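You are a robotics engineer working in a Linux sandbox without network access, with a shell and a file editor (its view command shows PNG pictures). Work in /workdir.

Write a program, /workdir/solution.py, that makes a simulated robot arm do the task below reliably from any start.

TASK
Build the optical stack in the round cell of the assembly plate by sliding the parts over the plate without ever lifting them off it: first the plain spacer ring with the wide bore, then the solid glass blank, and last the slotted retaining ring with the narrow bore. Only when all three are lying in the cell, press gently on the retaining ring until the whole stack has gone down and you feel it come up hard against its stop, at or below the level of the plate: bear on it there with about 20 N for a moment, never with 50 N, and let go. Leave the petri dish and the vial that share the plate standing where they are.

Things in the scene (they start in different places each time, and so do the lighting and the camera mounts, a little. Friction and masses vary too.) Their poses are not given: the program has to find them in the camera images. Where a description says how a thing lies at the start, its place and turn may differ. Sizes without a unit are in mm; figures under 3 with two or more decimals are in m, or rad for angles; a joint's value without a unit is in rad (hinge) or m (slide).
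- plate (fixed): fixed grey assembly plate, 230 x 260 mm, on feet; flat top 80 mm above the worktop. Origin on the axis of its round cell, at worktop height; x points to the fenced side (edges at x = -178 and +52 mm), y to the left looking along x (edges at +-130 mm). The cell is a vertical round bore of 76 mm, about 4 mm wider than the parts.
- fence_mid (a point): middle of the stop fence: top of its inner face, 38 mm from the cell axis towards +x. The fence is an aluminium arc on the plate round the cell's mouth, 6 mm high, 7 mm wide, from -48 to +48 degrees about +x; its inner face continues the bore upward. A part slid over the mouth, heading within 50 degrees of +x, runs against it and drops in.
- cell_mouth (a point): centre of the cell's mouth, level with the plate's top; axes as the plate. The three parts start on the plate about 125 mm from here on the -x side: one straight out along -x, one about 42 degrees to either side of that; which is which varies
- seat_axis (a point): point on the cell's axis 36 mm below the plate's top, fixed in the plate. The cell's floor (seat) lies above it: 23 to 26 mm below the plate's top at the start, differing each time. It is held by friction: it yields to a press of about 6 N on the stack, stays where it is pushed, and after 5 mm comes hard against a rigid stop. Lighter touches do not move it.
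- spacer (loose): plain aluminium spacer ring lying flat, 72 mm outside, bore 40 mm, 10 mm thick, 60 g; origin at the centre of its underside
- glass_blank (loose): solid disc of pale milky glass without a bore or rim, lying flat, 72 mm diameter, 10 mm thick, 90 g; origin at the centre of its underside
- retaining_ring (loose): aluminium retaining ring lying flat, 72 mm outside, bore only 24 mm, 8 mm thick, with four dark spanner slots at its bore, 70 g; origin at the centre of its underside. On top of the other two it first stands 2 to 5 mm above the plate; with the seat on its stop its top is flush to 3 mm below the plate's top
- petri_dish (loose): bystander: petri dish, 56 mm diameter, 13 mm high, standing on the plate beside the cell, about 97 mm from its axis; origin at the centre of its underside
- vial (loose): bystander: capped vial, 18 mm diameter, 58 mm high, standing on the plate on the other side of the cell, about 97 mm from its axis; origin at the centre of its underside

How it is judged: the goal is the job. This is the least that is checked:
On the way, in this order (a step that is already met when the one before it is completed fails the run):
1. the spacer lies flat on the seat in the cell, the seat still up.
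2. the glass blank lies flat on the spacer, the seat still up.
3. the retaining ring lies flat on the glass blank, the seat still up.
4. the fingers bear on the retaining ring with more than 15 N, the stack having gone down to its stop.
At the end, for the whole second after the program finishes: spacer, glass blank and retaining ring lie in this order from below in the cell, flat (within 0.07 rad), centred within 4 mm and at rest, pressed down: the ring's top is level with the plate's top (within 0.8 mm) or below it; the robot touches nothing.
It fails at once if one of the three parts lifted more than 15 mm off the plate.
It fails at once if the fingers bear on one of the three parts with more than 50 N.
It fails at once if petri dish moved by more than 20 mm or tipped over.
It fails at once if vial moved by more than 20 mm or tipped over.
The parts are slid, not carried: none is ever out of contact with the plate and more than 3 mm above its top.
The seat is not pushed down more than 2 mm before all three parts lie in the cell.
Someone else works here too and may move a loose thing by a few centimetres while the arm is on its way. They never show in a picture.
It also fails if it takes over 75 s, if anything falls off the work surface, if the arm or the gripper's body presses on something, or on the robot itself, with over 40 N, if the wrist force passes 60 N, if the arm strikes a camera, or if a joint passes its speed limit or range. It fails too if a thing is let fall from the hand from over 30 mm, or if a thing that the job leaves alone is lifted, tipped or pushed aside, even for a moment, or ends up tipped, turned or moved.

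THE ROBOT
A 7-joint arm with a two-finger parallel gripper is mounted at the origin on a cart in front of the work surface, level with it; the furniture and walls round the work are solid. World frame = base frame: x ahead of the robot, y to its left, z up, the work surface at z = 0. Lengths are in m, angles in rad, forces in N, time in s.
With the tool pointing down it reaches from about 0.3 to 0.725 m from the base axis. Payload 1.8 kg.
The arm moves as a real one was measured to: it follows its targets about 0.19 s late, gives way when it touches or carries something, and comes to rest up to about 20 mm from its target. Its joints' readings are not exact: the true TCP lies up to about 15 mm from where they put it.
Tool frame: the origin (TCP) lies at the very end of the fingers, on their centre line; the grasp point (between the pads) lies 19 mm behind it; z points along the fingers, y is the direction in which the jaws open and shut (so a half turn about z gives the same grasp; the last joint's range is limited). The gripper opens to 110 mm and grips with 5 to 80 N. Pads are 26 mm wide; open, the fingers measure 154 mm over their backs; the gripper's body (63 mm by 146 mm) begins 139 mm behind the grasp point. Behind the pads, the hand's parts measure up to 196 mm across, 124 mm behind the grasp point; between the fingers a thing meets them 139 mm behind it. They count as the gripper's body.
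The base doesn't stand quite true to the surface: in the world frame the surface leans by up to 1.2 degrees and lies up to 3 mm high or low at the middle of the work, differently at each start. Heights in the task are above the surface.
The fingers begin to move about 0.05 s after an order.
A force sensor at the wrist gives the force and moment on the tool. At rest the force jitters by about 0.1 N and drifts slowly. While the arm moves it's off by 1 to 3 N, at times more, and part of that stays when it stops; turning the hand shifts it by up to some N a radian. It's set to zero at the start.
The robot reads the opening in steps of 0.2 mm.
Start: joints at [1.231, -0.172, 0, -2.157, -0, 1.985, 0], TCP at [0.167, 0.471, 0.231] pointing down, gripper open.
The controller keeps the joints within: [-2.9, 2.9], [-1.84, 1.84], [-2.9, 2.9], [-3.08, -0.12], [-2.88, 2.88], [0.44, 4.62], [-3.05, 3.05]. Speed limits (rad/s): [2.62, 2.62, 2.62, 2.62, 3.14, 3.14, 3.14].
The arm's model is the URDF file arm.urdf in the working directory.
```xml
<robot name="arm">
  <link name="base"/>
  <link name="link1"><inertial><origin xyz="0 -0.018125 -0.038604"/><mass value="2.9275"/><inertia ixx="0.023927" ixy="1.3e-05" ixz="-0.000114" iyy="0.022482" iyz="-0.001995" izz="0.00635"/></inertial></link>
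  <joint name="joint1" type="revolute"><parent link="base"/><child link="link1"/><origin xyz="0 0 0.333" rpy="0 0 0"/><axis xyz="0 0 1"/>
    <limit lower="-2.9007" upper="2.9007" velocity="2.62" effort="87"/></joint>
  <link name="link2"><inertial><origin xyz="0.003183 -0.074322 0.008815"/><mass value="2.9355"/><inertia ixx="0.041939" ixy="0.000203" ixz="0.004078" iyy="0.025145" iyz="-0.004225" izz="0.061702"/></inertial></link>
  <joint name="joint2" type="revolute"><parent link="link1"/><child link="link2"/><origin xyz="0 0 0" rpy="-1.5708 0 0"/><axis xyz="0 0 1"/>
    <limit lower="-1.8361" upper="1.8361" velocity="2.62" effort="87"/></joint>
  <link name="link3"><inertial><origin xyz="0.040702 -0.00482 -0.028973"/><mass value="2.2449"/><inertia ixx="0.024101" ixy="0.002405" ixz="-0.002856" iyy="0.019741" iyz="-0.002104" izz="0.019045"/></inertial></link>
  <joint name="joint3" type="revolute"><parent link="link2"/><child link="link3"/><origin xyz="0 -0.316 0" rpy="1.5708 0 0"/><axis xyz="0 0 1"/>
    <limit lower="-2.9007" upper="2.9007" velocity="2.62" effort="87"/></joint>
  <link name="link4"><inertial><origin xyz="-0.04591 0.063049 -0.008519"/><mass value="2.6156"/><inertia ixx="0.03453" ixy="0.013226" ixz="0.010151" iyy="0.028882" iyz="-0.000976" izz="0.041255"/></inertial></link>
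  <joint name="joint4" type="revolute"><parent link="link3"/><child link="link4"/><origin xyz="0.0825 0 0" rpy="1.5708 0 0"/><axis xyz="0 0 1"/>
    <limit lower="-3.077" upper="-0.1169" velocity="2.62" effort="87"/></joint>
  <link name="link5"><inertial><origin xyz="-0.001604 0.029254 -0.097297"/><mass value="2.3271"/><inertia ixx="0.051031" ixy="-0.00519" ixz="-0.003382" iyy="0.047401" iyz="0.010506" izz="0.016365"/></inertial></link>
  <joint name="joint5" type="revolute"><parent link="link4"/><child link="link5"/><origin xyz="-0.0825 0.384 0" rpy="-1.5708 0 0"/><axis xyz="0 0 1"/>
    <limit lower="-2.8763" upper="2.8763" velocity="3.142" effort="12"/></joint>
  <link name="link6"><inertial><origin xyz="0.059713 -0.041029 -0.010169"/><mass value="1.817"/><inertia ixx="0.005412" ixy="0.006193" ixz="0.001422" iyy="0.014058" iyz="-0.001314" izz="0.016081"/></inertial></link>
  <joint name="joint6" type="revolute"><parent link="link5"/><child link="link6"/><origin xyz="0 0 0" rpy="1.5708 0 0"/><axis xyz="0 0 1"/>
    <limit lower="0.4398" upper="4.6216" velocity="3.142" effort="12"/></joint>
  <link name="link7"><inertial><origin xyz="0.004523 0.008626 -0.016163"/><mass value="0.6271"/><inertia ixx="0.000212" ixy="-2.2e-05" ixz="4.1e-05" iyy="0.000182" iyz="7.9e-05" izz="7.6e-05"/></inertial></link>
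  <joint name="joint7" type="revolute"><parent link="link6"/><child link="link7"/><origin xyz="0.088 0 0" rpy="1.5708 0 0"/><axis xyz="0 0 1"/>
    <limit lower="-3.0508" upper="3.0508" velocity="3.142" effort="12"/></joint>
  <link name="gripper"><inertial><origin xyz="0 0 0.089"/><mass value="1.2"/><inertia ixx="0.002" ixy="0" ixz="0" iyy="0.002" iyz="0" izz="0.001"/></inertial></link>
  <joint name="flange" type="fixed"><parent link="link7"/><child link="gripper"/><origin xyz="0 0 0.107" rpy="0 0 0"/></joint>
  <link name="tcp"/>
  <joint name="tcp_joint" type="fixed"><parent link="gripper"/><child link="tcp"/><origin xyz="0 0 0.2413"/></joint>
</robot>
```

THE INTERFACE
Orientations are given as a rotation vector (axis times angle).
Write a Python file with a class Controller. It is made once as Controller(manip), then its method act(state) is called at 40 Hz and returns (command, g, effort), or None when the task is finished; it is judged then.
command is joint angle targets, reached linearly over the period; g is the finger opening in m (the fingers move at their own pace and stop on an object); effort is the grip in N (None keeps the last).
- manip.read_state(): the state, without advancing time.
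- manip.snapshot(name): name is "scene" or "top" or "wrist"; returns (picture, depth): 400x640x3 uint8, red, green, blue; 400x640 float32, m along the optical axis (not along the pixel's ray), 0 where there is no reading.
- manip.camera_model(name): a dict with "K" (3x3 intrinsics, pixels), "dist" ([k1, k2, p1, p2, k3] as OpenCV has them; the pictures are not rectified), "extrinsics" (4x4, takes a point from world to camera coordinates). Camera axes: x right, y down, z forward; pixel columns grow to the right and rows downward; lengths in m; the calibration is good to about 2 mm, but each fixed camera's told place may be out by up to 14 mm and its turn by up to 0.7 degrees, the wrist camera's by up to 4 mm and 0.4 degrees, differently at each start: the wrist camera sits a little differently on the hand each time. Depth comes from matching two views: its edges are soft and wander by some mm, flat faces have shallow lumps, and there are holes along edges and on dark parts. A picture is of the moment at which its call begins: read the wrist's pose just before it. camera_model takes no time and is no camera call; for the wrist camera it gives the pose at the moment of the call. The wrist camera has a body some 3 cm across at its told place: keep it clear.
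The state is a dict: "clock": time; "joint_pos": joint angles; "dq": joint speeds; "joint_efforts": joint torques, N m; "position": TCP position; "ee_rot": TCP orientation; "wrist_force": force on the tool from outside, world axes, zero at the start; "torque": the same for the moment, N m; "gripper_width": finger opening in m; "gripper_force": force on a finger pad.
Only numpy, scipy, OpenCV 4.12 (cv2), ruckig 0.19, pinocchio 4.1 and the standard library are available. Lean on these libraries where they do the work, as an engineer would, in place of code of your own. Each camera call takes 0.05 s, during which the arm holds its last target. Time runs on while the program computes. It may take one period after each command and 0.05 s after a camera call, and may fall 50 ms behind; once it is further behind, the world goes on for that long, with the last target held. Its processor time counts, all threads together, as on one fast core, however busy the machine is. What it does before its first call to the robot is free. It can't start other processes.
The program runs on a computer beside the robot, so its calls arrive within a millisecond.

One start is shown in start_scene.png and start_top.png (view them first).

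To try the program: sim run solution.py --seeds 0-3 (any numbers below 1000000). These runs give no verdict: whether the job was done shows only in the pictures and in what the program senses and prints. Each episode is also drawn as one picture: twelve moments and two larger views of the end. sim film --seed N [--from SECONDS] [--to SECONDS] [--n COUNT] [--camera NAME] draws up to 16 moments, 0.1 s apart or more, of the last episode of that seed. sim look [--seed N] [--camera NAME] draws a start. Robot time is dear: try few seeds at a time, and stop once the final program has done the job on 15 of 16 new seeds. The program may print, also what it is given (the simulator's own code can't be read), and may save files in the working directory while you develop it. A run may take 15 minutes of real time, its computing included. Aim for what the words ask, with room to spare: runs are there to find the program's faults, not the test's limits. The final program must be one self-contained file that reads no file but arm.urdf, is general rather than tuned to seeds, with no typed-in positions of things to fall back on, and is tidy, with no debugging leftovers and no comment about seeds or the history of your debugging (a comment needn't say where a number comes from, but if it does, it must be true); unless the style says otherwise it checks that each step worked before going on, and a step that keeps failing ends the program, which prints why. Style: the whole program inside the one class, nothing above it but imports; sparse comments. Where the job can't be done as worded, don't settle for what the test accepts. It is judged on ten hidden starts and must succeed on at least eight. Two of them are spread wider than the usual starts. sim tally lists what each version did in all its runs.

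View /workdir/start_scene.png

View /workdir/start_top.png

```bash
cd /workdir; ls -la; sim --help; nproc; python3 -c "import cv2, matplotlib; print(cv2.__version__)"
```

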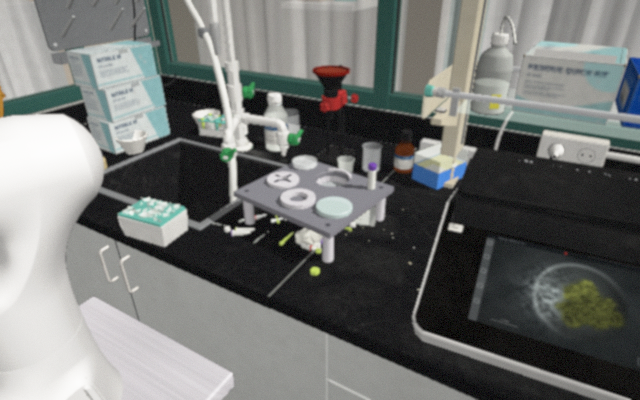

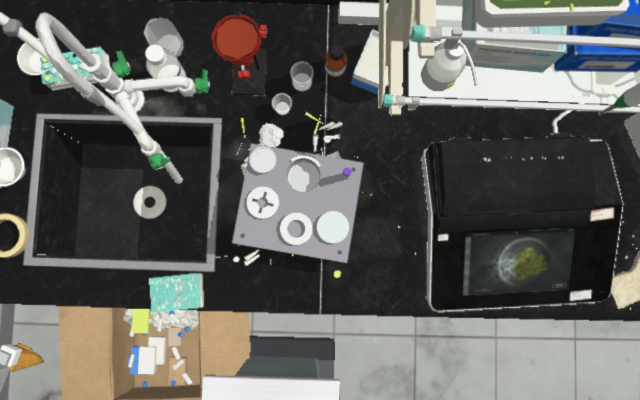

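```text
total 760
drwxr-xr-x  3 agent agent   4096 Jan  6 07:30 .
drwxr-xr-x 23 root  root    4096 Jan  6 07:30 ..
-rw-r--r--  1 agent agent   3548 Jan  1  1970 arm.urdf
drwxr-xr-x  2 agent agent   4096 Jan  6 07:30 pics
-rw-r--r--  1 agent agent 432546 Jan  1  1970 start_scene.png
-rw-r--r--  1 agent agent 326110 Jan  1  1970 start_top.png
usage: sim [-h] {run,look,film,tally} ...

positional arguments:
  {run,look,film,tally}

options:
  -h, --help            show this help message and exit
4
Traceback (most recent call last):
  File "<string>", line 1, in <module>
    import cv2, matplotlib; print(cv2.__version__)
    ^^^^^^^^^^^^^^^^^^^^^^
ModuleNotFoundError: No module named 'matplotlib'
```

```bash
cd /workdir; for c in run look film tally; do sim $c --help; done; ls pics; python3 -c "import cv2,scipy,pinocchio,ruckig; print(scipy.__version__)"; sim look --seed 1; sim look --seed 1 --camera wrist
```

```text
usage: sim run [-h] [--seeds SEEDS] [--film] program

positional arguments:
  program

options:
  -h, --help     show this help message and exit
  --seeds SEEDS
  --film
usage: sim look [-h] [--seed SEED] [--camera CAMERA]

options:
  -h, --help       show this help message and exit
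  --seed SEED
  --camera CAMERA
usage: sim film [-h] [--seed SEED] [--from START] [--to STOP] [--n N]
                [--camera CAMERA]

options:
  -h, --help       show this help message and exit
  --seed SEED
  --from START
  --to STOP
  --n N
  --camera CAMERA
usage: sim tally [-h] [program]

positional arguments:
  program

options:
  -h, --help  show this help message and exit
1.16.1
picture: /workdir/pics/look_1.png
picture: /workdir/pics/look_2.png
```

View /workdir/pics/look_1.png

View /workdir/pics/look_2.png

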